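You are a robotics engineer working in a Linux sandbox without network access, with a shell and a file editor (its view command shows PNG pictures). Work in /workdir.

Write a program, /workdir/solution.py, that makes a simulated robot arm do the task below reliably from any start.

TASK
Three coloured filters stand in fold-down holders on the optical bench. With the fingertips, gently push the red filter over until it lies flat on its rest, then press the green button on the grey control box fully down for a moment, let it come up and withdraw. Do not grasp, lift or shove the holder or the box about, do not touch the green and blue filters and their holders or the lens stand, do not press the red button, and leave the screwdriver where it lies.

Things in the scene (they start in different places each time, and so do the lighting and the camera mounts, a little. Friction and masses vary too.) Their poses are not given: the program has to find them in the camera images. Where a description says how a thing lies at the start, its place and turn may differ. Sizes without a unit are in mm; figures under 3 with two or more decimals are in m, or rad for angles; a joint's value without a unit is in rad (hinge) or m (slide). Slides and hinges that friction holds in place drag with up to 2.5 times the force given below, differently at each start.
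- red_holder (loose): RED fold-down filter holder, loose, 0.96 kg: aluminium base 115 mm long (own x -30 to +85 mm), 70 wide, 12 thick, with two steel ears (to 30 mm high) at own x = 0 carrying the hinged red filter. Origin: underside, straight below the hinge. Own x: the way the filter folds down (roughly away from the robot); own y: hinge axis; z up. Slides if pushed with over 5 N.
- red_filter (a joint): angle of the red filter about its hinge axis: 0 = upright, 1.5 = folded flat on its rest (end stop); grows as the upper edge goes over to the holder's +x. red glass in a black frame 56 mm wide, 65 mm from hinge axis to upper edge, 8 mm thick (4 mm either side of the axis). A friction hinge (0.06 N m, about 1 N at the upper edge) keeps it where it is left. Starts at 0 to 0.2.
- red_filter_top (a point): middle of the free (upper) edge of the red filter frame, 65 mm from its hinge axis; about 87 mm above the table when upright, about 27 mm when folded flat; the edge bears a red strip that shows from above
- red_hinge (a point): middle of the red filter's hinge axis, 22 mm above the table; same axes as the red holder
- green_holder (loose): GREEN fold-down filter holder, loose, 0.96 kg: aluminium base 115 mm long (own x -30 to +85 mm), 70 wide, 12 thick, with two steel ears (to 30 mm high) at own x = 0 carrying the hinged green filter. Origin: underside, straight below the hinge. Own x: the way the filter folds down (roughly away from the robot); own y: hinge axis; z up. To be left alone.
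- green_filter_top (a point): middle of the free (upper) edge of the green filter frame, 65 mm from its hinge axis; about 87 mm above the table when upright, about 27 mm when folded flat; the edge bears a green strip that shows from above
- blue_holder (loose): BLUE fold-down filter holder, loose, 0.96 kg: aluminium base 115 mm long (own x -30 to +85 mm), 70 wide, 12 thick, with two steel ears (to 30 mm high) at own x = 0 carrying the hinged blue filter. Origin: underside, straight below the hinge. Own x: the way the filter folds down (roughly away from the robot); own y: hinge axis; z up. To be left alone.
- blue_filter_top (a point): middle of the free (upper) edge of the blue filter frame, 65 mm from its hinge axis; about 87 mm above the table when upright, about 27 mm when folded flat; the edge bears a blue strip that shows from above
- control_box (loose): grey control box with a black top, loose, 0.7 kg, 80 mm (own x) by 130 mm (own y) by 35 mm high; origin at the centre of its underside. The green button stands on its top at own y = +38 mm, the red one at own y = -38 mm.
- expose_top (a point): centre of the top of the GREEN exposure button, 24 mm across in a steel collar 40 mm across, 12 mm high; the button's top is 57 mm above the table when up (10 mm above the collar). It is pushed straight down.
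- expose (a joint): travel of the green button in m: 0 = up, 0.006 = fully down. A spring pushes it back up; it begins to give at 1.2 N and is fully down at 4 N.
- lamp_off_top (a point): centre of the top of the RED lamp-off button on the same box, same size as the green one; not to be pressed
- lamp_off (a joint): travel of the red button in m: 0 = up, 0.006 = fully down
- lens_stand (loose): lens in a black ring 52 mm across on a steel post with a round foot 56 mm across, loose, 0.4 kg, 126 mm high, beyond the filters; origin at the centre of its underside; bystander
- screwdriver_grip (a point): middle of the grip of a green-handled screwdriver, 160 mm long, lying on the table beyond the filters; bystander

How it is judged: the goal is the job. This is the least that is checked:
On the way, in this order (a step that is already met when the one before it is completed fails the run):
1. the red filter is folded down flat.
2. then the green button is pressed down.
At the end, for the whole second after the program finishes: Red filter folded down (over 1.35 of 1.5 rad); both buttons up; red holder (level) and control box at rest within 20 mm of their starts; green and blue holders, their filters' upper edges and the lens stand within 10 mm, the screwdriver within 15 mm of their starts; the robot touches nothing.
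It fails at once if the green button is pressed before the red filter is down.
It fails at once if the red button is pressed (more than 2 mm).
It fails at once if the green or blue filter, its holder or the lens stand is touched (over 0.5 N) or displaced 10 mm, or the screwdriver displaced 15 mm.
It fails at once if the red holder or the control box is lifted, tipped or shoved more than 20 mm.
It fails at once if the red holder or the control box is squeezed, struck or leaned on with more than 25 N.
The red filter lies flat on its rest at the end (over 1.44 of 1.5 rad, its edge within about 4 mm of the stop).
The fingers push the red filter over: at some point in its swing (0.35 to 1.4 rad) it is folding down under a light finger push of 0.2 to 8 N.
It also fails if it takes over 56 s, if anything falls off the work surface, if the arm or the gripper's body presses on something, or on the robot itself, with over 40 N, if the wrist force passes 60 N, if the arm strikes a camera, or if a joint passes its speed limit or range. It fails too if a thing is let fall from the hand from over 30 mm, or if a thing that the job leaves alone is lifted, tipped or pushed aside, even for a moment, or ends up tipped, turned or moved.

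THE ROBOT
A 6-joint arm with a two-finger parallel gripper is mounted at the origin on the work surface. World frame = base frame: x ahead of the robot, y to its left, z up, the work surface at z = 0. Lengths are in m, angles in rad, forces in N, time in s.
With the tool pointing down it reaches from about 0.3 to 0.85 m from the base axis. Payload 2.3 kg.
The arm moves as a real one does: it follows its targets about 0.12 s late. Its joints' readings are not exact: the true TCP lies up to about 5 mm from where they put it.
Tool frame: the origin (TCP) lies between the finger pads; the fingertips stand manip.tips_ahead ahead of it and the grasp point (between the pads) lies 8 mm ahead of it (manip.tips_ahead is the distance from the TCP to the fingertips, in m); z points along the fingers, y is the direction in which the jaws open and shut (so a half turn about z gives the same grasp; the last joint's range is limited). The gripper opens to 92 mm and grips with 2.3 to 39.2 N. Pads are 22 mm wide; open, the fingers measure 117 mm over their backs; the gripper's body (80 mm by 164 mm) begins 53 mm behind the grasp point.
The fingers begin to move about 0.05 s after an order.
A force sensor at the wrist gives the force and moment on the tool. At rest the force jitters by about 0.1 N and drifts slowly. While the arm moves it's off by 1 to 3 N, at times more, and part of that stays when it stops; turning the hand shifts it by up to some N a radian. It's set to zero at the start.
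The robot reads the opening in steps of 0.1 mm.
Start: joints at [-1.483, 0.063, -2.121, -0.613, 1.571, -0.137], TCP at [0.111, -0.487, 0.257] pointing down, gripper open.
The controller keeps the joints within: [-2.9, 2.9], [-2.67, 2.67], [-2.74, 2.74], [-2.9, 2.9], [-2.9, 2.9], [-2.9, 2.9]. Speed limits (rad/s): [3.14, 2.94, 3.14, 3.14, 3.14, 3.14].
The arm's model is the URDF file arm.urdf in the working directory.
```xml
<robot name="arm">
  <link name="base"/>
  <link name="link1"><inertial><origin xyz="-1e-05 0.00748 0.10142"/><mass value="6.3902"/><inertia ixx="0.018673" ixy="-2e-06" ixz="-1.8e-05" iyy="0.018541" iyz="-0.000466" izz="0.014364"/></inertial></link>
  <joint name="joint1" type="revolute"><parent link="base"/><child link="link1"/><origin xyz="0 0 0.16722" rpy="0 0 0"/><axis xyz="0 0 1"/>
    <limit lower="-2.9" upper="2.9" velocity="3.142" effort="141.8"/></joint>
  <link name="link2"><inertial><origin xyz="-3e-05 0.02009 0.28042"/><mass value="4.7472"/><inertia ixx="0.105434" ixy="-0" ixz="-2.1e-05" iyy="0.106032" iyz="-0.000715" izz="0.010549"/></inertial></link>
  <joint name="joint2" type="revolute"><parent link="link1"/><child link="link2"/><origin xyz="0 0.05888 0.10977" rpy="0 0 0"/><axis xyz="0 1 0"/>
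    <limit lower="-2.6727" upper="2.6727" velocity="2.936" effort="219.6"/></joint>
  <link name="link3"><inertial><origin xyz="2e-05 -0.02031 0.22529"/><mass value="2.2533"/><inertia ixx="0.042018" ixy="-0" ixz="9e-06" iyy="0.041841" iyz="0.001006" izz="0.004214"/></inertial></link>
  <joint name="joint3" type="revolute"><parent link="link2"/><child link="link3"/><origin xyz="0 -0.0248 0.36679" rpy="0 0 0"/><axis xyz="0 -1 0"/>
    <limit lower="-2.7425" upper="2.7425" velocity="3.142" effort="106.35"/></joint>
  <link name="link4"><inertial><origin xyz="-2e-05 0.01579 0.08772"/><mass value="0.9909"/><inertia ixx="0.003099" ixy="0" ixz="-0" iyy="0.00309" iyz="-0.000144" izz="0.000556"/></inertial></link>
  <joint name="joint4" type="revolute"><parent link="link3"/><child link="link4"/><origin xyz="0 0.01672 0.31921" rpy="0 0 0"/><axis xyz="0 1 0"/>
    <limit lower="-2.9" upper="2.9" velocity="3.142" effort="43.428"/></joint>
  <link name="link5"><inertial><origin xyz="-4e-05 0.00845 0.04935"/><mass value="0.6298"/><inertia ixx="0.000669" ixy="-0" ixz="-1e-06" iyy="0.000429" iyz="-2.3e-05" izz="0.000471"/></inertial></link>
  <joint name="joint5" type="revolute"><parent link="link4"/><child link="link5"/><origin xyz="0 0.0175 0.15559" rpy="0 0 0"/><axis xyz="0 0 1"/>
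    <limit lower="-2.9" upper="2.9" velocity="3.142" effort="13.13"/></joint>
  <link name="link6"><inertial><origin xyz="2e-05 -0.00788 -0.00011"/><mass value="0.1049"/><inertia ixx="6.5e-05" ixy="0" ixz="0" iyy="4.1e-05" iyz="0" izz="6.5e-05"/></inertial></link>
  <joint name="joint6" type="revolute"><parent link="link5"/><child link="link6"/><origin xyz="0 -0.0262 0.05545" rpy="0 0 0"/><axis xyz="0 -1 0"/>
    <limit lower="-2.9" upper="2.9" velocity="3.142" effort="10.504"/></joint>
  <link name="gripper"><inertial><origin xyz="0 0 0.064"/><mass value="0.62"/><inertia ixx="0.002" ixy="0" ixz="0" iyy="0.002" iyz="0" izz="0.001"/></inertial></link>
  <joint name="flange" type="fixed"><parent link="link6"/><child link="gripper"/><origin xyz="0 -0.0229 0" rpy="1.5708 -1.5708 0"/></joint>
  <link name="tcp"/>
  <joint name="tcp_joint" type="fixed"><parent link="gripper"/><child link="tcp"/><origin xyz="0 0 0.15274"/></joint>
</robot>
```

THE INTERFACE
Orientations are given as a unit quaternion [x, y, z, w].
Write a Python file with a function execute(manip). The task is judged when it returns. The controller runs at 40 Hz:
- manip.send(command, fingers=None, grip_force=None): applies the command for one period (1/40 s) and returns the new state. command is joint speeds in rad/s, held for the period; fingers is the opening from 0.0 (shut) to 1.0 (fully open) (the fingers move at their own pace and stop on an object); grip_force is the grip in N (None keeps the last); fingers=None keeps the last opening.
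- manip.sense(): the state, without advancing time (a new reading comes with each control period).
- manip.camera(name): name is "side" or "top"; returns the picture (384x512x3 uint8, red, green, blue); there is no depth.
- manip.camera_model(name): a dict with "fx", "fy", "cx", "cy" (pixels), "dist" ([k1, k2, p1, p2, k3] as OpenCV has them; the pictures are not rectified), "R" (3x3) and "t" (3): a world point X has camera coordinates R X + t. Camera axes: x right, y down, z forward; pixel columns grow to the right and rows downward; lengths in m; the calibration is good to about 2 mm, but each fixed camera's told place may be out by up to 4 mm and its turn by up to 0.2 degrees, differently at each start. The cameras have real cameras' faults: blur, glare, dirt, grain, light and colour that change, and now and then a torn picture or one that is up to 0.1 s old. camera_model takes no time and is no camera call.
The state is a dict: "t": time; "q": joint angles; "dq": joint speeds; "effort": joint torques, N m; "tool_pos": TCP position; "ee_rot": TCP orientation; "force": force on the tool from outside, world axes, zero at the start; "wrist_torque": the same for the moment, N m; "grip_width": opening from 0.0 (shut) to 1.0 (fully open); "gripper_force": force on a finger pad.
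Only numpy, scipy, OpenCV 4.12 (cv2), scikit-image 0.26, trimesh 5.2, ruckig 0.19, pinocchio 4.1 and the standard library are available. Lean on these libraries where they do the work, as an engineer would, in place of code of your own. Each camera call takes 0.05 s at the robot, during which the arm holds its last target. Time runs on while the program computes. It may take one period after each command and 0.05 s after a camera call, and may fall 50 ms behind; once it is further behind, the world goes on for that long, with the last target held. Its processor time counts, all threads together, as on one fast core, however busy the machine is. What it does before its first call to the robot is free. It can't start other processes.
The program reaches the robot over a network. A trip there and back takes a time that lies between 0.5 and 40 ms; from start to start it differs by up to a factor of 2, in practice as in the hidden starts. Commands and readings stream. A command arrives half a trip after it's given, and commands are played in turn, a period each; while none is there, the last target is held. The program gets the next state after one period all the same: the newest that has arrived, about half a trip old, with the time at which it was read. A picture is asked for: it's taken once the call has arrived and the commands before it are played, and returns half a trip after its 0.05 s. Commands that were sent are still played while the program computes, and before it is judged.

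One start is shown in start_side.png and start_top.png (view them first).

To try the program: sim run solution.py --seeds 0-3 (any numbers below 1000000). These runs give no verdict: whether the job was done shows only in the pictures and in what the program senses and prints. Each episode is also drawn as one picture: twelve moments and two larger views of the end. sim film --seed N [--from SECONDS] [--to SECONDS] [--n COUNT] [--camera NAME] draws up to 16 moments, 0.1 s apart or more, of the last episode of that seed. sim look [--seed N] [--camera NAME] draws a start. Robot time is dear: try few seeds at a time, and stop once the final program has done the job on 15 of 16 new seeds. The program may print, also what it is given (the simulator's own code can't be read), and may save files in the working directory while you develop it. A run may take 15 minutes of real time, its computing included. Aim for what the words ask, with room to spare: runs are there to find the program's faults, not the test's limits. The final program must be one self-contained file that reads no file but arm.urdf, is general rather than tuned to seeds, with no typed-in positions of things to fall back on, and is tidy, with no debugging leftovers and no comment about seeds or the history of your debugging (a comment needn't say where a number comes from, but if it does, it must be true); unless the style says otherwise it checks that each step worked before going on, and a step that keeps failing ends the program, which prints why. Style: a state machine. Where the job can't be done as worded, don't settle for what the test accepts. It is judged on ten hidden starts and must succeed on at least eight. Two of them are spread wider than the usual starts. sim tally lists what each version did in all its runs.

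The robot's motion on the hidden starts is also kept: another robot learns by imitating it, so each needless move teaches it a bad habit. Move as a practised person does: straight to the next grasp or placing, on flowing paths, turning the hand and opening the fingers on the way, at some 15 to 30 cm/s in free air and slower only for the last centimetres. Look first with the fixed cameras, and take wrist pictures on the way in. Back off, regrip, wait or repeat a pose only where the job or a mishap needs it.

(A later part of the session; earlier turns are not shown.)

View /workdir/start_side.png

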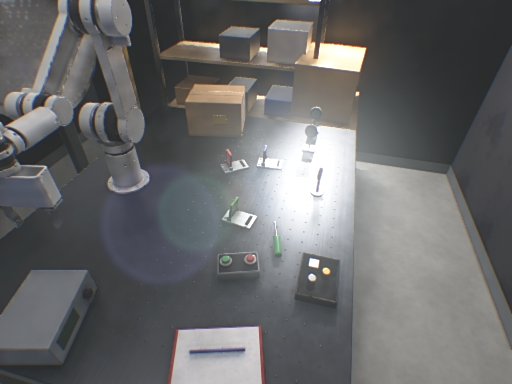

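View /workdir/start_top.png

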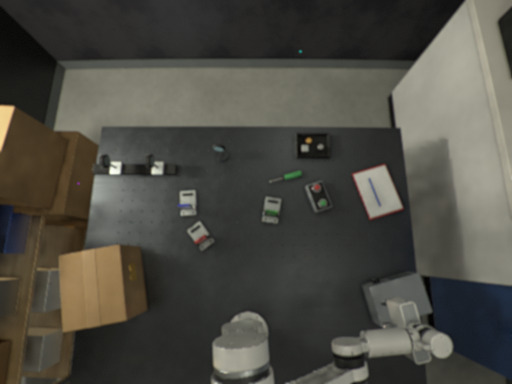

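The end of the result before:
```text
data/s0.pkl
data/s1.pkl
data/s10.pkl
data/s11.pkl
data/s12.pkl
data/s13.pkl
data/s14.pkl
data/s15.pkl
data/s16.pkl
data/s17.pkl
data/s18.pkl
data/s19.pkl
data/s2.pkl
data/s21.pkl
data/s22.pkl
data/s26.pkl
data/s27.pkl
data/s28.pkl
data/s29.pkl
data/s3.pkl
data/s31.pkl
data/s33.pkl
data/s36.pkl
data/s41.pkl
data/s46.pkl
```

```bash
cd /workdir; cat > /tmp/rect.py <<'E'
import pickle,cv2,numpy as np
def proj(m,P):
    K=np.array([[m['fx'],0,m['cx']],[0,m['fy'],m['cy']],[0,0,1]])
    return cv2.projectPoints(P.reshape(-1,3),cv2.Rodrigues(m['R'])[0],m['t'],K,m['dist'])[0].reshape(P.shape[:-1]+(2,)).astype('f4')
rows=[]
for s in (16,36,41):
    d=pickle.load(open(f'data/s{s}.pkl','rb'));r=[]
    X,Y=np.meshgrid(np.arange(1.0,0.1,-.002),np.arange(.75,-.75,-.002),indexing='ij')
    for n in ('top','side'):
        im=np.median(d[n],0).astype('u1'); m=d['models'][n]; print(-m['R'].T@m['t'])
        uv=proj(m,np.stack([X,Y,0*X+.012],-1)); o=cv2.remap(im,uv[...,0],uv[...,1],cv2.INTER_CUBIC)[...,::-1].copy()
        for i in range(0,450,50): cv2.putText(o,'%.1f'%X[i,0],(0,i+4),0,.4,(0,255,255))
        for j in range(25,750,50): cv2.putText(o,'%.1f'%Y[0,j],(j-10,10),0,.4,(0,255,255))
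        r.append(o)
    rows.append(np.hstack(r))
cv2.imwrite('/tmp/r.png',np.vstack(rows))
E
python3 /tmp/rect.py; python3 -c "
import cv2,numpy as np,pickle
r=[]
for s in (15,12,0):
    d=pickle.load(open(f'data/s{s}.pkl','rb')); im=np.mean(d['side'],0).astype('u1')[...,::-1]
    r.append(np.hstack([cv2.resize(im[150:260,0:110],None,fx=5,fy=5,interpolation=cv2.INTER_CUBIC),cv2.resize(im[150:245,195:335],None,fx=550/95,fy=550/95,interpolation=cv2.INTER_CUBIC)]))
cv2.imwrite('/tmp/g.png',np.vstack(r))"
```

View /tmp/r.png

View /tmp/g.png

```text
[ 0.32527496 -0.04961251  1.21675059]
[ 0.81408718 -0.91019995  0.79409291]
[ 0.34185171 -0.01310069  1.20545915]
[ 0.7910298  -0.90357392  0.82983743]
[ 0.31282023 -0.03480678  1.19366549]
[ 0.77939201 -0.89016106  0.79704684]
```

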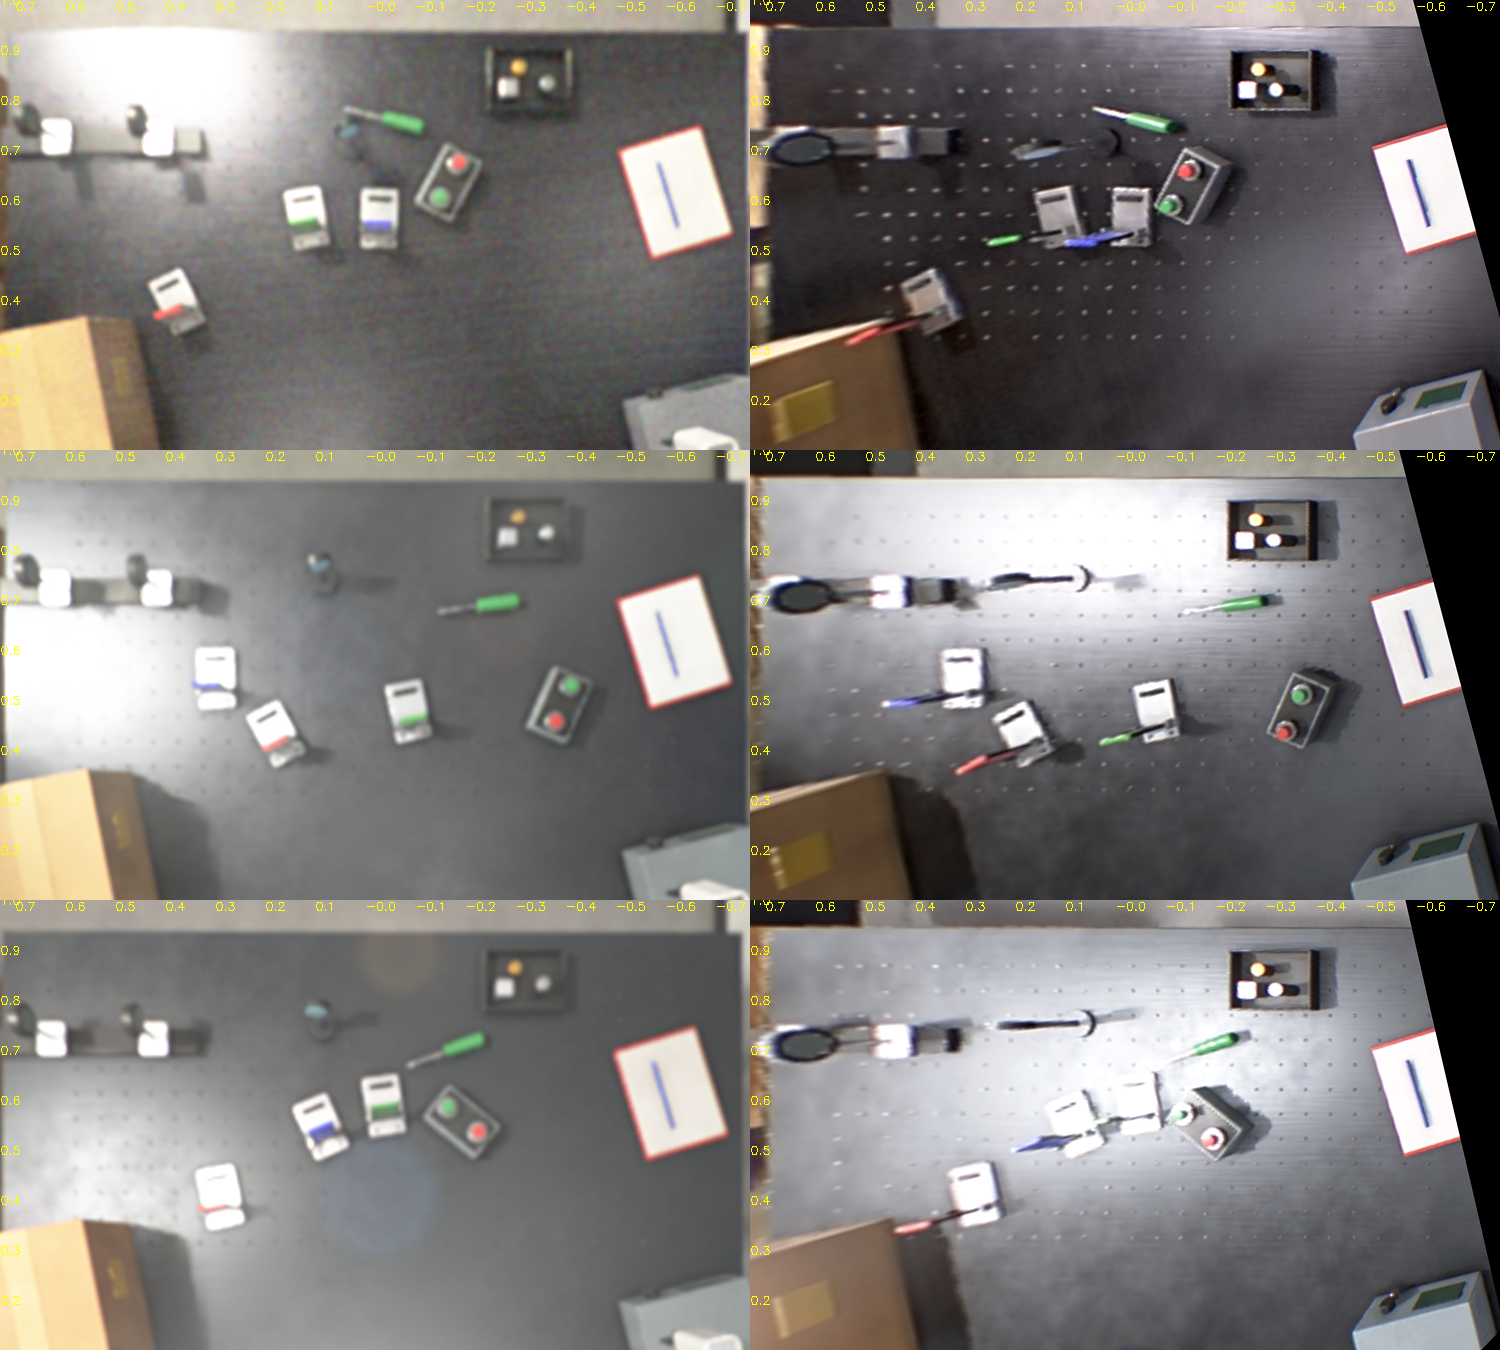

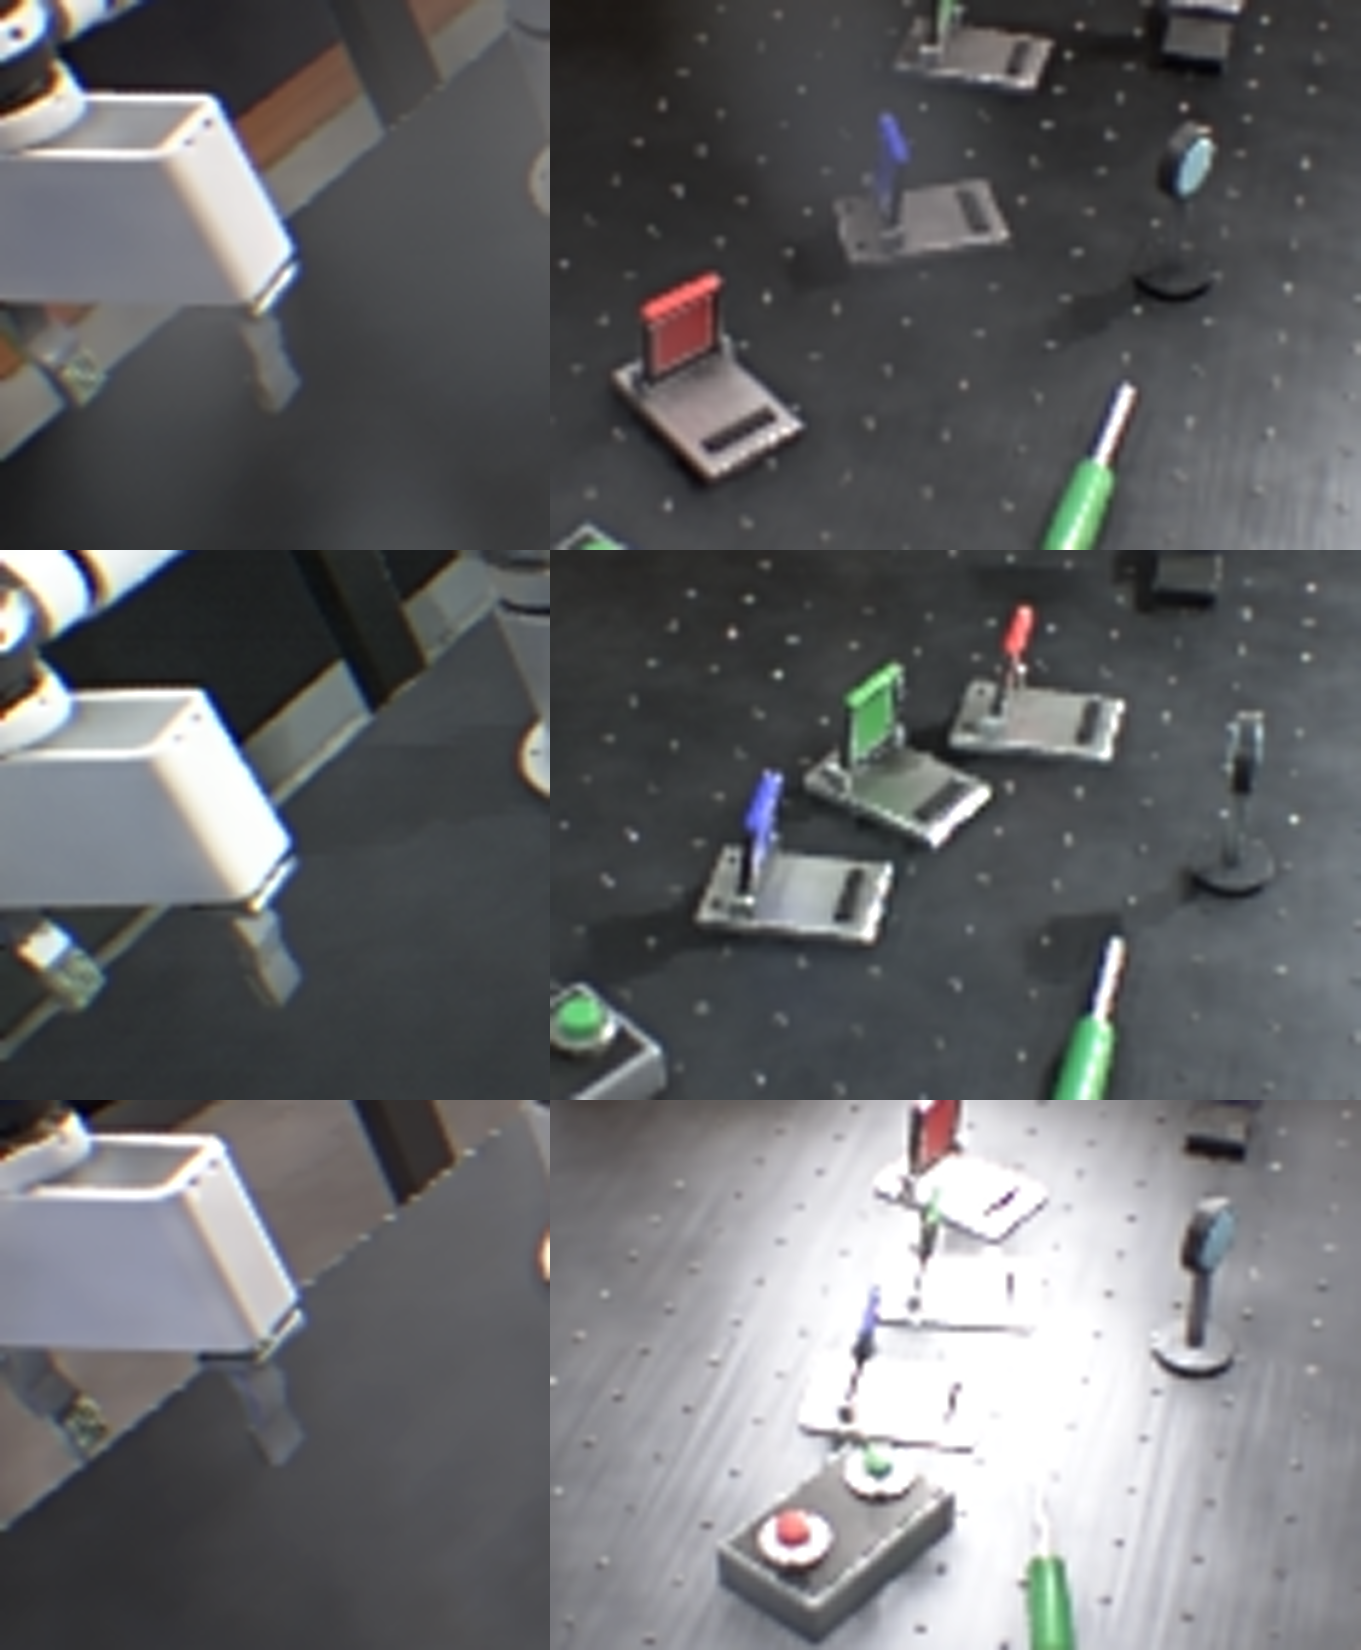

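```bash
cd /workdir; cat > percept.py <<'E'
import itertools
from dataclasses import dataclass

import cv2
import numpy as np
from scipy import ndimage
from scipy.spatial.transform import Rotation

HINGE_Z = 0.022
FILTER_LENGTH = 0.065
FILTER_HALF_WIDTH = 0.028
FILTER_HALF_THICKNESS = 0.004
FILTER_TOP = HINGE_Z + FILTER_LENGTH
FLAT_ANGLE = 1.5
BASE_TOP = 0.012
BUTTON_TOP = 0.057
BUTTON_TRAVEL = 0.006
BUTTON_SPACING = 0.076
LENS_TOP = 0.126
LENS_RADIUS = 0.026

# ---------------------------------------------------------------- seeing

CELL = 0.003
GRID_X = np.arange(0.15, 0.93, CELL)
GRID_Y = np.arange(-0.65, 0.65, CELL)
GRID = np.stack(np.meshgrid(GRID_X, GRID_Y, indexing="ij"), axis=-1)
GRID_BORDER = 36
CENTRES = GRID[GRID_BORDER:-GRID_BORDER, GRID_BORDER:-GRID_BORDER]
COLOURS = ("red", "green", "blue")
TRUST = {"top": 1.0, "side": 0.6}


def turn(yaw):
    """Matrix of a turn in the plane."""
    c, s = np.cos(yaw), np.sin(yaw)
    return np.array([[c, -s], [s, c]])


def at_height(xy, z):
    return np.concatenate([xy, np.broadcast_to(z, np.shape(xy)[:-1])[..., None]], axis=-1)


@dataclass
class Holder:
    xy: np.ndarray
    yaw: float
    angle: float = 0.1

    def to_world(self, points):
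        points = np.asarray(points, float)
        return at_height(points[..., :2] @ turn(self.yaw).T + self.xy, points[..., 2])


class View:
    """One camera's denoised picture with its colour maps and its geometry."""

    def __init__(self, name, model, frames):
        self.trust = TRUST[name]
        self.model = model
        self.centre = -model["R"].T @ model["t"]
        self.image = np.median(np.array(frames), axis=0).astype(np.float32)
        smooth = cv2.GaussianBlur(self.image, (0, 0), 0.7)
        self.grey = smooth.mean(axis=2)
        bench = self.sample(smooth, at_height(CENTRES[::8, ::8], 0.0)).reshape(-1, 3) + 1
        cast = np.median(bench / bench.mean(axis=1, keepdims=True), axis=0)
        # Clipped highlights are white whatever the colour of the light.
        clipped = np.clip((smooth.max(axis=2, keepdims=True) - 225) / 30, 0, 1)
        r, g, b = cv2.split((smooth / (cast + (1 - cast) * clipped)).astype(np.float32))
        self.tan = r - b
        rg, bg = (c - self.backdrop(c + 128) + 128 for c in (r - g, b - g))
        self.colour = {"red": np.minimum(rg, rg - bg) - np.maximum(-bg, 0) / 2,
                       "green": np.minimum(-rg, -bg),
                       "blue": np.minimum(bg, bg - rg),
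                       "cyan": np.minimum(-rg, bg - rg)}

    @staticmethod
    def backdrop(plane):
        return cv2.medianBlur(np.clip(plane + 0.5, 0, 255).astype(np.uint8), 31).astype(np.float32)

    def project(self, points):
        m = self.model
        cam = (points @ m["R"].T + m["t"]).astype(np.float32)
        x, y = cam[..., 0] / cam[..., 2], cam[..., 1] / cam[..., 2]
        k1, k2, p1, p2, k3 = (float(k) for k in m["dist"])
        r2 = np.minimum(x * x + y * y, 1.5)
        radial = 1 + r2 * (k1 + r2 * (k2 + r2 * k3))
        u = x * radial + 2 * p1 * x * y + p2 * (r2 + 2 * x * x)
        v = y * radial + 2 * p2 * x * y + p1 * (r2 + 2 * y * y)
        return np.stack([m["fx"] * u + m["cx"], m["fy"] * v + m["cy"]], axis=-1).astype(np.float32)

    def sample(self, plane, points):
        """Values of a picture at a 2-D array of world points."""
        return cv2.remap(plane, self.project(points), None, cv2.INTER_LINEAR,
                         borderMode=cv2.BORDER_REPLICATE)

    def plan(self, plane, z):
        """A picture redrawn as a map of the horizontal plane at height z."""
        return self.sample(plane, at_height(GRID, z))


def shifted(plan, yaw, x, y):
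    """For every centre, the map's value at (x, y) in a frame turned by yaw about that centre."""
    i, j = GRID_BORDER + np.rint(turn(yaw) @ (x, y) / CELL).astype(int)
    return plan[i:i + CENTRES.shape[0], j:j + CENTRES.shape[1]]


def patch(plan, yaw, xs, ys):
    return sum(shifted(plan, yaw, x, y) for x in xs for y in ys) / (len(xs) * len(ys))


def evidence(contrast, scale):
    """Contrast squashed to -1..1, so that no single bright feature decides."""
    return contrast / (np.abs(contrast) + scale)


def peaks(score, count, spacing):
    """Indices of the highest, mutually distant cells of a score map."""
    score = score.copy()
    for _ in range(count):
        i, j = np.unravel_index(np.argmax(score), score.shape)
        yield i, j
        cv2.circle(score, (int(j), int(i)), int(spacing / CELL), float(score.min()), -1)


def holder_shape_score(grey, yaw):
    """How much each centre looks like the origin of a light base with a dark rest."""
    across, along = (-0.015, 0.0, 0.015), (0.030, 0.050, 0.070)
    middle, front = patch(grey, yaw, [0.046], across), patch(grey, yaw, [0.079], across)
    steps = [middle - patch(grey, yaw, [0.064], across),
             front - patch(grey, yaw, [0.064], across),
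             front - patch(grey, yaw, [0.096], across),
             patch(grey, yaw, [-0.022], across) - patch(grey, yaw, [-0.042], across)]
    steps += [patch(grey, yaw, along, [0.028 * s]) - patch(grey, yaw, along, [0.046 * s]) for s in (-1, 1)]
    return sum(evidence(step, 15) for step in steps) / len(steps)


def find_holders(views):
    """The three holders by colour, roughly, and how convincing the red one is."""
    yaws = np.radians(np.arange(-72, 73, 6))
    greys = [v.plan(v.grey, BASE_TOP) for v in views]
    shape = np.array([sum(v.trust * holder_shape_score(g, yaw) for v, g in zip(views, greys))
                      for yaw in yaws])
    best_yaw, shape = yaws[shape.argmax(axis=0)], shape.max(axis=0)
    tint = {}
    for colour in COLOURS:
        strips = [cv2.dilate(cv2.blur(v.plan(v.colour[colour], FILTER_TOP - 0.005), (3, 7)), np.ones((3, 3)))
                  for v in views]
        tint[colour] = sum(evidence(shifted(s, 0, 0.006, 0), 15) for s in strips) / len(views)
    places = list(peaks(shape + np.max(list(tint.values()), axis=0), 6, 0.06))
    chosen = max(itertools.permutations(places, 3),
                 key=lambda trio: sum(shape[p] + tint[c][p] for c, p in zip(COLOURS, trio)))
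    holders = {c: Holder(CENTRES[p], best_yaw[p]) for c, p in zip(COLOURS, chosen)}
    return holders, [(round(float(shape[p]),2), round(float(tint[c][p]),2)) for c,p in zip(COLOURS,chosen)], [round(float(shape[p]+max(t[p] for t in tint.values())),2) for p in places]


BOX_FACES = np.array([[0, 1, 3, 2], [4, 6, 7, 5], [0, 4, 5, 1], [2, 3, 7, 6], [1, 5, 7, 3], [0, 2, 6, 4]])
REST = [0.060, 0.070, 0.022, 0.018]

def box(xs, ys, zs):
    return np.array(list(itertools.product(xs, ys, zs)))


def holder_parts(holder):
    """Corners of the holder's boxes in the order of painting, with a material for each face."""
    tilt = Rotation.from_euler("y", holder.angle).as_matrix()
    w, t = FILTER_HALF_WIDTH, FILTER_HALF_THICKNESS

    def on_filter(*extent):
        return box(*extent) @ tilt.T + (0, 0, HINGE_Z)

    parts = [(box((-0.030, 0.085), (-0.035, 0.035), (0, BASE_TOP)), (1, 1, 2, 2, 3, 3)),
             (box((-0.030, 0.0), (-0.035, 0.035), (BASE_TOP, BASE_TOP)), (4,) * 6),
             (box(REST[:2], (-REST[2], REST[2]), (BASE_TOP, REST[3])), (5,) * 6),
             (box((-0.007, 0.007), (0.029, 0.035), (BASE_TOP, 0.030)), (6,) * 6),
             (box((-0.007, 0.007), (-0.035, -0.029), (BASE_TOP, 0.030)), (6,) * 6),
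             (on_filter((-t, t), (-w, w), (-t, FILTER_LENGTH)), (7,) * 6),
             (on_filter((-t, t), (0.006 - w, w - 0.006), (0.010, FILTER_LENGTH - 0.006)), (8, 8, 0, 0, 0, 0)),
             (on_filter((-t, t), (-w, w), (FILTER_LENGTH - 0.004, FILTER_LENGTH + 0.001)), (9,) * 6)]
    return holder.to_world([corners for corners, _ in parts]), [materials for _, materials in parts]


class HolderFit:
    """Compares a drawing of the holder with one view; the materials' colours are left free."""
    FINE = 4
    MATERIALS = 9

    def __init__(self, view, holder, blur):
        self.view, self.blur = view, blur
        outline = view.project(holder_parts(holder)[0].reshape(-1, 3))
        self.corner = np.floor(outline.min(axis=0)).astype(int) - 5
        self.size = np.ceil(outline.max(axis=0)).astype(int) + 6 - self.corner
        crop = cv2.getRectSubPix(view.image, self.size.tolist(), (self.corner + (self.size - 1) / 2).tolist())
        self.mask = ndimage.binary_dilation(self.draw(holder).sum(axis=2) > 0.3, iterations=3)
        self.pixels = cv2.GaussianBlur(crop, (0, 0), 0.6)[self.mask]
        u, v = (np.argwhere(self.mask) / self.size[::-1] - 0.5).T
        self.bench = np.stack([np.ones_like(u), u, v, u * v, u * u, v * v], axis=1)

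    def draw(self, holder):
        """Share of each pixel that each material covers."""
        corners, materials = holder_parts(holder)
        fine = (self.view.project(corners) - self.corner + 0.5) * self.FINE - 0.5
        labels = np.zeros(self.size[::-1] * self.FINE, np.uint8)
        for part, names in zip(fine, materials):
            for face, material in zip(part[BOX_FACES], names):
                if material and cv2.contourArea(face.astype(np.float32), True) < 0:
                    cv2.fillConvexPoly(labels, np.rint(face * 16).astype(np.int32), material, shift=4)
        cover = np.eye(self.MATERIALS + 1, dtype=np.float32)[:, 1:].take(labels, axis=0)
        cover = cv2.resize(cover, self.size.tolist(), interpolation=cv2.INTER_AREA)
        return cv2.GaussianBlur(cover, (0, 0), self.blur)

    def residual(self, holder):
        basis = np.hstack([self.bench, self.draw(holder)[self.mask]])
        colours = np.linalg.solve(basis.T @ basis + 0.02 * np.eye(basis.shape[1]), basis.T @ self.pixels)
        return (basis @ colours - self.pixels).ravel()


def refine_holder(views, holder):
    """The pose and filter angle whose drawing best explains the views."""
    from scipy.optimize import least_squares
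    unit = np.array([0.001, 0.001, 0.025, 0.03])
    start = np.array([*holder.xy, holder.yaw, holder.angle])

    def pose(step):
        x, y, yaw, angle = start + step * unit
        return Holder(np.array([x, y]), yaw, angle)

    fits = [HolderFit(v, holder, v.blur) for v in views]
    weights = [f.view.trust / (f.residual(holder).std() + 4) for f in fits]

    def residual(step):
        return np.concatenate([w * f.residual(pose(step)) for w, f in zip(weights, fits)] + [step * (0.1, 0.1, 0.1, 1.0)])

    def jacobian(step):
        return np.stack([(residual(step + d) - residual(step - d)) / 2 for d in np.eye(4)], axis=1)

    return pose(least_squares(residual, np.zeros(4), jacobian, x_scale=5.0, loss="soft_l1", max_nfev=7).x)


def spot_score(plan):
    """How much each cell looks like the middle of a button-sized spot of colour."""
    ring = np.zeros((19, 19), np.uint8)
    cv2.circle(ring, (9, 9), 9, 1)
    plan = cv2.blur(plan, (4, 4))
    return evidence(plan - np.maximum(cv2.dilate(plan, ring), 0), 15)


def find_green_button(views):
    """The green spot that has a red one at the buttons' spacing, and how convincing the pair is."""
    z = BUTTON_TOP - 0.004
    plans = [v.plan(v.colour["green"], z) for v in views]
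    green = sum(v.trust * spot_score(p) for v, p in zip(views, plans))
    red = sum(v.trust * spot_score(v.plan(v.colour["red"], z)) for v in views)
    partner = np.max([shifted(red, yaw, BUTTON_SPACING, 0) for yaw in np.radians(np.arange(0, 360, 4))], axis=0)
    green = shifted(green, 0, 0, 0)
    score = np.minimum(green, partner) + (green + partner) / 4
    place, second = peaks(score, 2, 0.04)
    near = np.linalg.norm(GRID - CENTRES[place], axis=-1) < 0.024
    spots, weights = [], []
    for view, plan in zip(views, plans):
        values = plan[near]
        mass = np.maximum(values - 0.4 * values.max(), 0) + 1e-6
        spots.append(mass @ GRID[near] / mass.sum())
        weights.append(view.trust * evidence(max(values.max(), 1), 15) ** 2)
    return np.average(spots, axis=0, weights=weights), score[place], score[second], spots[0]-spots[1]
E
cat > /tmp/t.py <<'E'
import sys,pickle,glob,time; sys.path.insert(0,'/workdir')
from percept import *
cv2.setNumThreads(1); np.set_printoptions(precision=3,suppress=True)
tiles=[];cy=[]
for s in sorted(int(f[6:-4]) for f in glob.glob('data/s*.pkl')):
    d=pickle.load(open(f'data/s{s}.pkl','rb')); t0=time.process_time()
    V=[View(n,d['models'][n],d[n][:3]) for n in ('top','side')]; V[0].blur=1.2;V[1].blur=.8
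    t1=time.process_time();H,q,pk=find_holders(V);t2=time.process_time()
    h=refine_holder(V,H['red']);t3=time.process_time(); b=find_green_button(V);t4=time.process_time()
    hs=[refine_holder([v],h) for v in V]
    f=lambda a:np.array([*(a.xy-h.xy)*1000,np.degrees(a.yaw-h.yaw),a.angle]).round(1)
    print(s,h.xy,'%.0f %.2f'%(np.degrees(h.yaw),h.angle),f(H['red']),f(hs[0]),f(hs[1]),q,pk[2:4],'\n      btn',b[0],'%.2f %.2f'%b[1:3],b[3],np.diff([t0,t1,t2,t3,t4]))
    row=[]
    for v in V:
        c=v.project(h.to_world([[.025,0,.035]]))[0].astype(int)-22
        im=cv2.resize(v.image[c[1]:c[1]+44,c[0]:c[0]+44,::-1].astype('u1'),None,fx=4.5,fy=4.5,interpolation=cv2.INTER_CUBIC)
        P=(v.project(holder_parts(h)[0])-c+.5)*4.5-.5
        for k in (0,2,7): cv2.polylines(im,[np.rint(P[k][BOX_FACES[4]]).astype('i4')],True,(0,255,255),1)
        row.append(im)
    cv2.putText(row[0],str(s),(3,15),0,.5,(0,255,0));tiles.append(np.hstack(row))
    c=V[0].plan(V[0].colour['cyan'],.1)[::-1,::-1]; c2=V[1].plan(V[1].colour['cyan'],.1)[::-1,::-1]
    cy.append(np.hstack([np.clip(c*8,0,255)[10:130,130:270,None].repeat(3,2),V[0].plan(V[0].image,.1)[::-1,::-1,::-1][10:130,130:270],V[1].plan(V[1].image,.1)[::-1,::-1,::-1][10:130,130:270]]).astype('u1'))
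for T,n in((tiles,'fit'),(cy,'cy')):
  while len(T)%5:T.append(T[0]*0)
  cv2.imwrite(f'/tmp/{n}.png',np.vstack([np.hstack(T[i:i+5]) for i in range(0,len(T),5)]))
E
OMP_NUM_THREADS=1 OPENBLAS_NUM_THREADS=1 python3 /tmp/t.py
```

View /tmp/fit.png

View /tmp/cy.png

```text
0 [0.515 0.25 ] -21 0.06 [-4.7 -8.6  9.3  0.1] [ 0.7  0.6 -0.1  0.1] [-4.1  0.4 -2.8  0. ] [(1.09, 0.78), (1.09, 0.58), (1.09, 0.68)] [1.67, 1.17] 
      btn [ 0.575 -0.121] 1.75 0.33 [0.008 0.001] [0.412 0.758 0.468 0.478]
1 [0.485 0.113] -6 0.16 [ 0.9 -4.3 -0.4  0.1] [-0.6  0.7 -0.4  0.1] [ 2.7 -3.8  0.   0.2] [(1.26, 0.84), (1.19, 0.73), (1.28, 0.8)] [1.92, 1.23] 
      btn [ 0.58  -0.212] 1.88 0.29 [-0.005  0.009] [0.164 0.334 0.169 0.068]
2 [0.503 0.019] -6 0.16 [0.9 0.3 0.4 0.1] [0.3 0.4 0.  0.2] [-0.5 -1.7  0.3  0.2] [(1.36, 0.82), (1.34, 0.7), (1.36, 0.78)] [2.04, 1.36] 
      btn [ 0.558 -0.259] 1.91 0.41 [ 0.001 -0.002] [0.149 0.302 0.157 0.067]
3 [0.515 0.035] 11 0.12 [ 1.1 -0.9  1.3  0.1] [-0.8  0.6 -0.2  0.1] [ 1.8 -3.4  0.2  0.1] [(1.32, 0.77), (1.34, 0.6), (1.39, 0.8)] [1.93, 1.3] 
      btn [ 0.52  -0.302] 1.99 0.36 [-0.001 -0.002] [0.158 0.308 0.171 0.064]
10 [0.465 0.322] 6 0.03 [ 0.1  8.8 -6.2  0.1] [ 0.6 -1.8  1.1  0. ] [-3.1  7.6  2.   0. ] [(1.31, 0.65), (1.22, 0.54), (1.11, 0.54)] [1.65, 1.18] 
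      btn [ 0.491 -0.358] 1.76 0.35 [ 0.003 -0.007] [0.133 0.282 0.228 0.068]
11 [ 0.445 -0.143] -19 0.08 [-0.9 -0.2  0.9  0.1] [-1.1 -0.6  0.6  0. ] [ 2.2 -1.2  0.7  0. ] [(1.3, 0.76), (0.89, 0.42), (1.19, 0.71)] [1.31, 1.14] 
      btn [ 0.408 -0.34 ] 1.87 0.36 [-0.003 -0.003] [0.162 0.361 0.156 0.073]
12 [0.603 0.174] -3 0.10 [ 0.2 -5.1  2.8  0.1] [ 1.5  1.  -0.7  0.1] [-5.2 -3.9  1.6  0.2] [(1.33, 0.85), (1.37, 0.77), (1.37, 0.83)] [2.14, 1.26] 
      btn [ 0.42  -0.215] 2.00 0.37 [0.005 0.   ] [0.148 0.359 0.19  0.073]
13 [0.553 0.188] -7 0.15 [ 1.6 -6.8  7.1  0.1] [ 1.6  1.3 -0.5  0.1] [-3.8 -1.8  1.2  0.2] [(1.34, 0.81), (1.31, 0.69), (1.32, 0.79)] [2.0, 1.2] 
      btn [ 0.449 -0.392] 1.90 0.43 [ 0.007 -0.002] [0.177 0.353 0.245 0.081]
14 [0.588 0.176] 1 0.01 [ 2.8 -1.4 -1.3  0.1] [-0.1  1.2 -0.2  0. ] [  2.6 -10.7   1.    0. ] [(1.33, 0.77), (1.2, 0.72), (1.32, 0.84)] [1.92, 1.14] 
      btn [ 0.5   -0.221] 1.97 0.35 [-0.001  0.006] [0.166 0.31  0.187 0.068]
15 [ 0.445 -0.097] -37 0.12 [-3.8 -6.8  6.8  0.1] [-0.3  1.5  0.2  0.2] [ 1.5 -3.1 -0.7  0.1] [(1.34, 0.86), (1.28, 0.68), (1.31, 0.79)] [1.95, 1.19] 
      btn [ 0.468 -0.29 ] 1.91 0.34 [ 0.001 -0.   ] [0.133 0.281 0.183 0.07 ]
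16 [0.372 0.386] 25 0.06 [ 0.4 -1.  -0.8  0.1] [0.  0.  0.  0.1] [ 1.  -5.7  0.8  0.1] [(1.35, 0.83), (1.37, 0.75), (1.38, 0.83)] [2.12, 1.27] 
      btn [ 0.598 -0.126] 1.93 0.45 [-0.001 -0.001] [0.162 0.25  0.181 0.067]
17 [ 0.477 -0.034] -3 0.14 [ 2.6 -0.8 -3.3  0.1] [-0.3 -0.2  0.   0.1] [1.8 5.3 1.4 0.1] [(1.1, 0.66), (1.25, 0.63), (1.16, 0.6)] [1.75, 1.12] 
      btn [ 0.597 -0.177] 1.63 0.27 [-0.006  0.007] [0.149 0.28  0.186 0.072]
18 [ 0.464 -0.008] -1 -0.00 [-2.2 -5.6  6.6  0.1] [-0.  -0.8 -0.2 -0. ] [-0.4  0.8  0.8  0. ] [(1.36, 0.78), (1.22, 0.69), (1.3, 0.79)] [1.91, 1.2] 
      btn [ 0.49  -0.247] 1.86 0.40 [ 0.002 -0.007] [0.183 0.355 0.211 0.082]
19 [0.524 0.104] -1 0.05 [ 0.6 -3.8  1.3  0.1] [0.  0.  0.  0.1] [-1.2 -8.4  1.   0.1] [(1.31, 0.78), (1.33, 0.65), (1.33, 0.79)] [1.98, 1.14] 
      btn [ 0.652 -0.305] 1.86 0.32 [0.002 0.005] [0.128 0.247 0.121 0.054]
21 [0.564 0.267] -29 0.04 [ -6.4 -10.8  10.5   0.1] [ 1.4  2.  -0.5  0.1] [-2.2 -8.8 -2.   0. ] [(1.13, 0.76), (1.2, 0.53), (1.12, 0.68)] [1.73, 1.15] 
      btn [ 0.443 -0.22 ] 1.89 0.34 [0.005 0.005] [0.121 0.235 0.213 0.068]
22 [0.493 0.163] 13 0.07 [-1.5  2.6 -0.9  0.1] [ 0.3 -0.2  0.   0.1] [-0.9  2.5  0.1  0. ] [(1.37, 0.83), (1.17, 0.69), (1.14, 0.72)] [1.86, 1.25] 
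      btn [ 0.596 -0.192] 1.98 0.33 [ 0.001 -0.005] [0.154 0.27  0.127 0.062]
26 [0.618 0.167] -4 0.14 [ 3.   1.6 -1.9  0.1] [-0.2  0.6 -0.2  0.1] [ 2.9 -4.4  1.2  0.1] [(1.12, 0.68), (1.24, 0.62), (1.31, 0.82)] [1.8, 1.18] 
      btn [ 0.542 -0.271] 1.92 0.34 [-0.005  0.002] [0.156 0.272 0.134 0.068]
27 [ 0.61  -0.123] -30 0.11 [ 11.2  13.5 -18.    0.1] [ 3.1 -0.3 -0.1  0.1] [-2.6 -1.2  0.3  0.1] [(1.22, 0.79), (1.21, 0.52), (1.2, 0.78)] [1.73, 1.17] 
      btn [ 0.537 -0.295] 1.83 0.36 [ 0.007 -0.003] [0.15  0.305 0.258 0.061]
28 [0.446 0.205] -2 0.14 [ 1.1  2.6 -3.6  0.1] [-0.   0.   0.   0.1] [ 3.8 -5.9  0.4  0.1] [(1.3, 0.67), (1.31, 0.57), (1.29, 0.73)] [1.88, 1.11] 
      btn [ 0.6   -0.235] 1.68 0.30 [-0.001  0.001] [0.12  0.253 0.168 0.064]
29 [0.561 0.025] 5 0.13 [0.1 0.2 1.1 0.1] [-0.2  0.3 -0.2  0.1] [ 1.2 -1.3 -0.   0.1] [(1.38, 0.75), (1.38, 0.49), (1.38, 0.7)] [1.87, 1.14] 
      btn [ 0.607 -0.144] 1.86 0.34 [0.002 0.001] [0.102 0.186 0.122 0.044]
31 [0.578 0.304] -11 0.13 [-4.6 -9.4  5.1  0.1] [0.  0.  0.  0.1] [-11.8  -2.2  -0.8   0.1] [(0.84, 0.59), (0.84, 0.38), (0.91, 0.46)] [1.22, 1.09] 
      btn [ 0.484 -0.198] 1.50 0.50 [0.012 0.004] [0.102 0.174 0.128 0.044]
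33 [0.481 0.327] 4 0.03 [-0.6 -1.9  1.8  0.1] [-0.   0.6  0.  -0. ] [ 0.1 -6.4  1.7  0.1] [(1.33, 0.75), (1.22, 0.6), (1.0, 0.61)] [1.6, 1.07] 
      btn [ 0.564 -0.192] 1.50 0.29 [0.001 0.008] [0.093 0.171 0.109 0.041]
36 [0.409 0.189] 27 0.02 [-1.1  4.2 -3.5  0.1] [ 0.  -0.5 -0.2 -0. ] [-1.2  2.8  0.6  0.1] [(1.36, 0.79), (1.39, 0.71), (1.24, 0.73)] [1.97, 1.36] 
      btn [ 0.523 -0.378] 1.95 0.35 [ 0.001 -0.006] [0.096 0.17  0.128 0.056]
41 [0.381 0.309] 11 0.07 [-0.3 -5.   1.2  0.1] [-0.1 -0.   0.   0.1] [  2.4 -13.5   1.8   0.1] [(1.15, 0.69), (1.19, 0.52), (1.27, 0.78)] [1.7, 1.14] 
      btn [ 0.578 -0.143] 1.80 0.43 [0.    0.005] [0.096 0.184 0.138 0.055]
46 [ 0.481 -0.047] -10 0.08 [-1.2 -6.1  4.4  0.1] [0.1 0.  0.  0.1] [-0.1  0.   0.3  0.1] [(1.28, 0.74), (1.03, 0.52), (1.22, 0.68)] [1.54, 1.0] 
      btn [ 0.469 -0.244] 1.73 0.32 [ 0.002 -0.004] [0.108 0.198 0.104 0.053]
```

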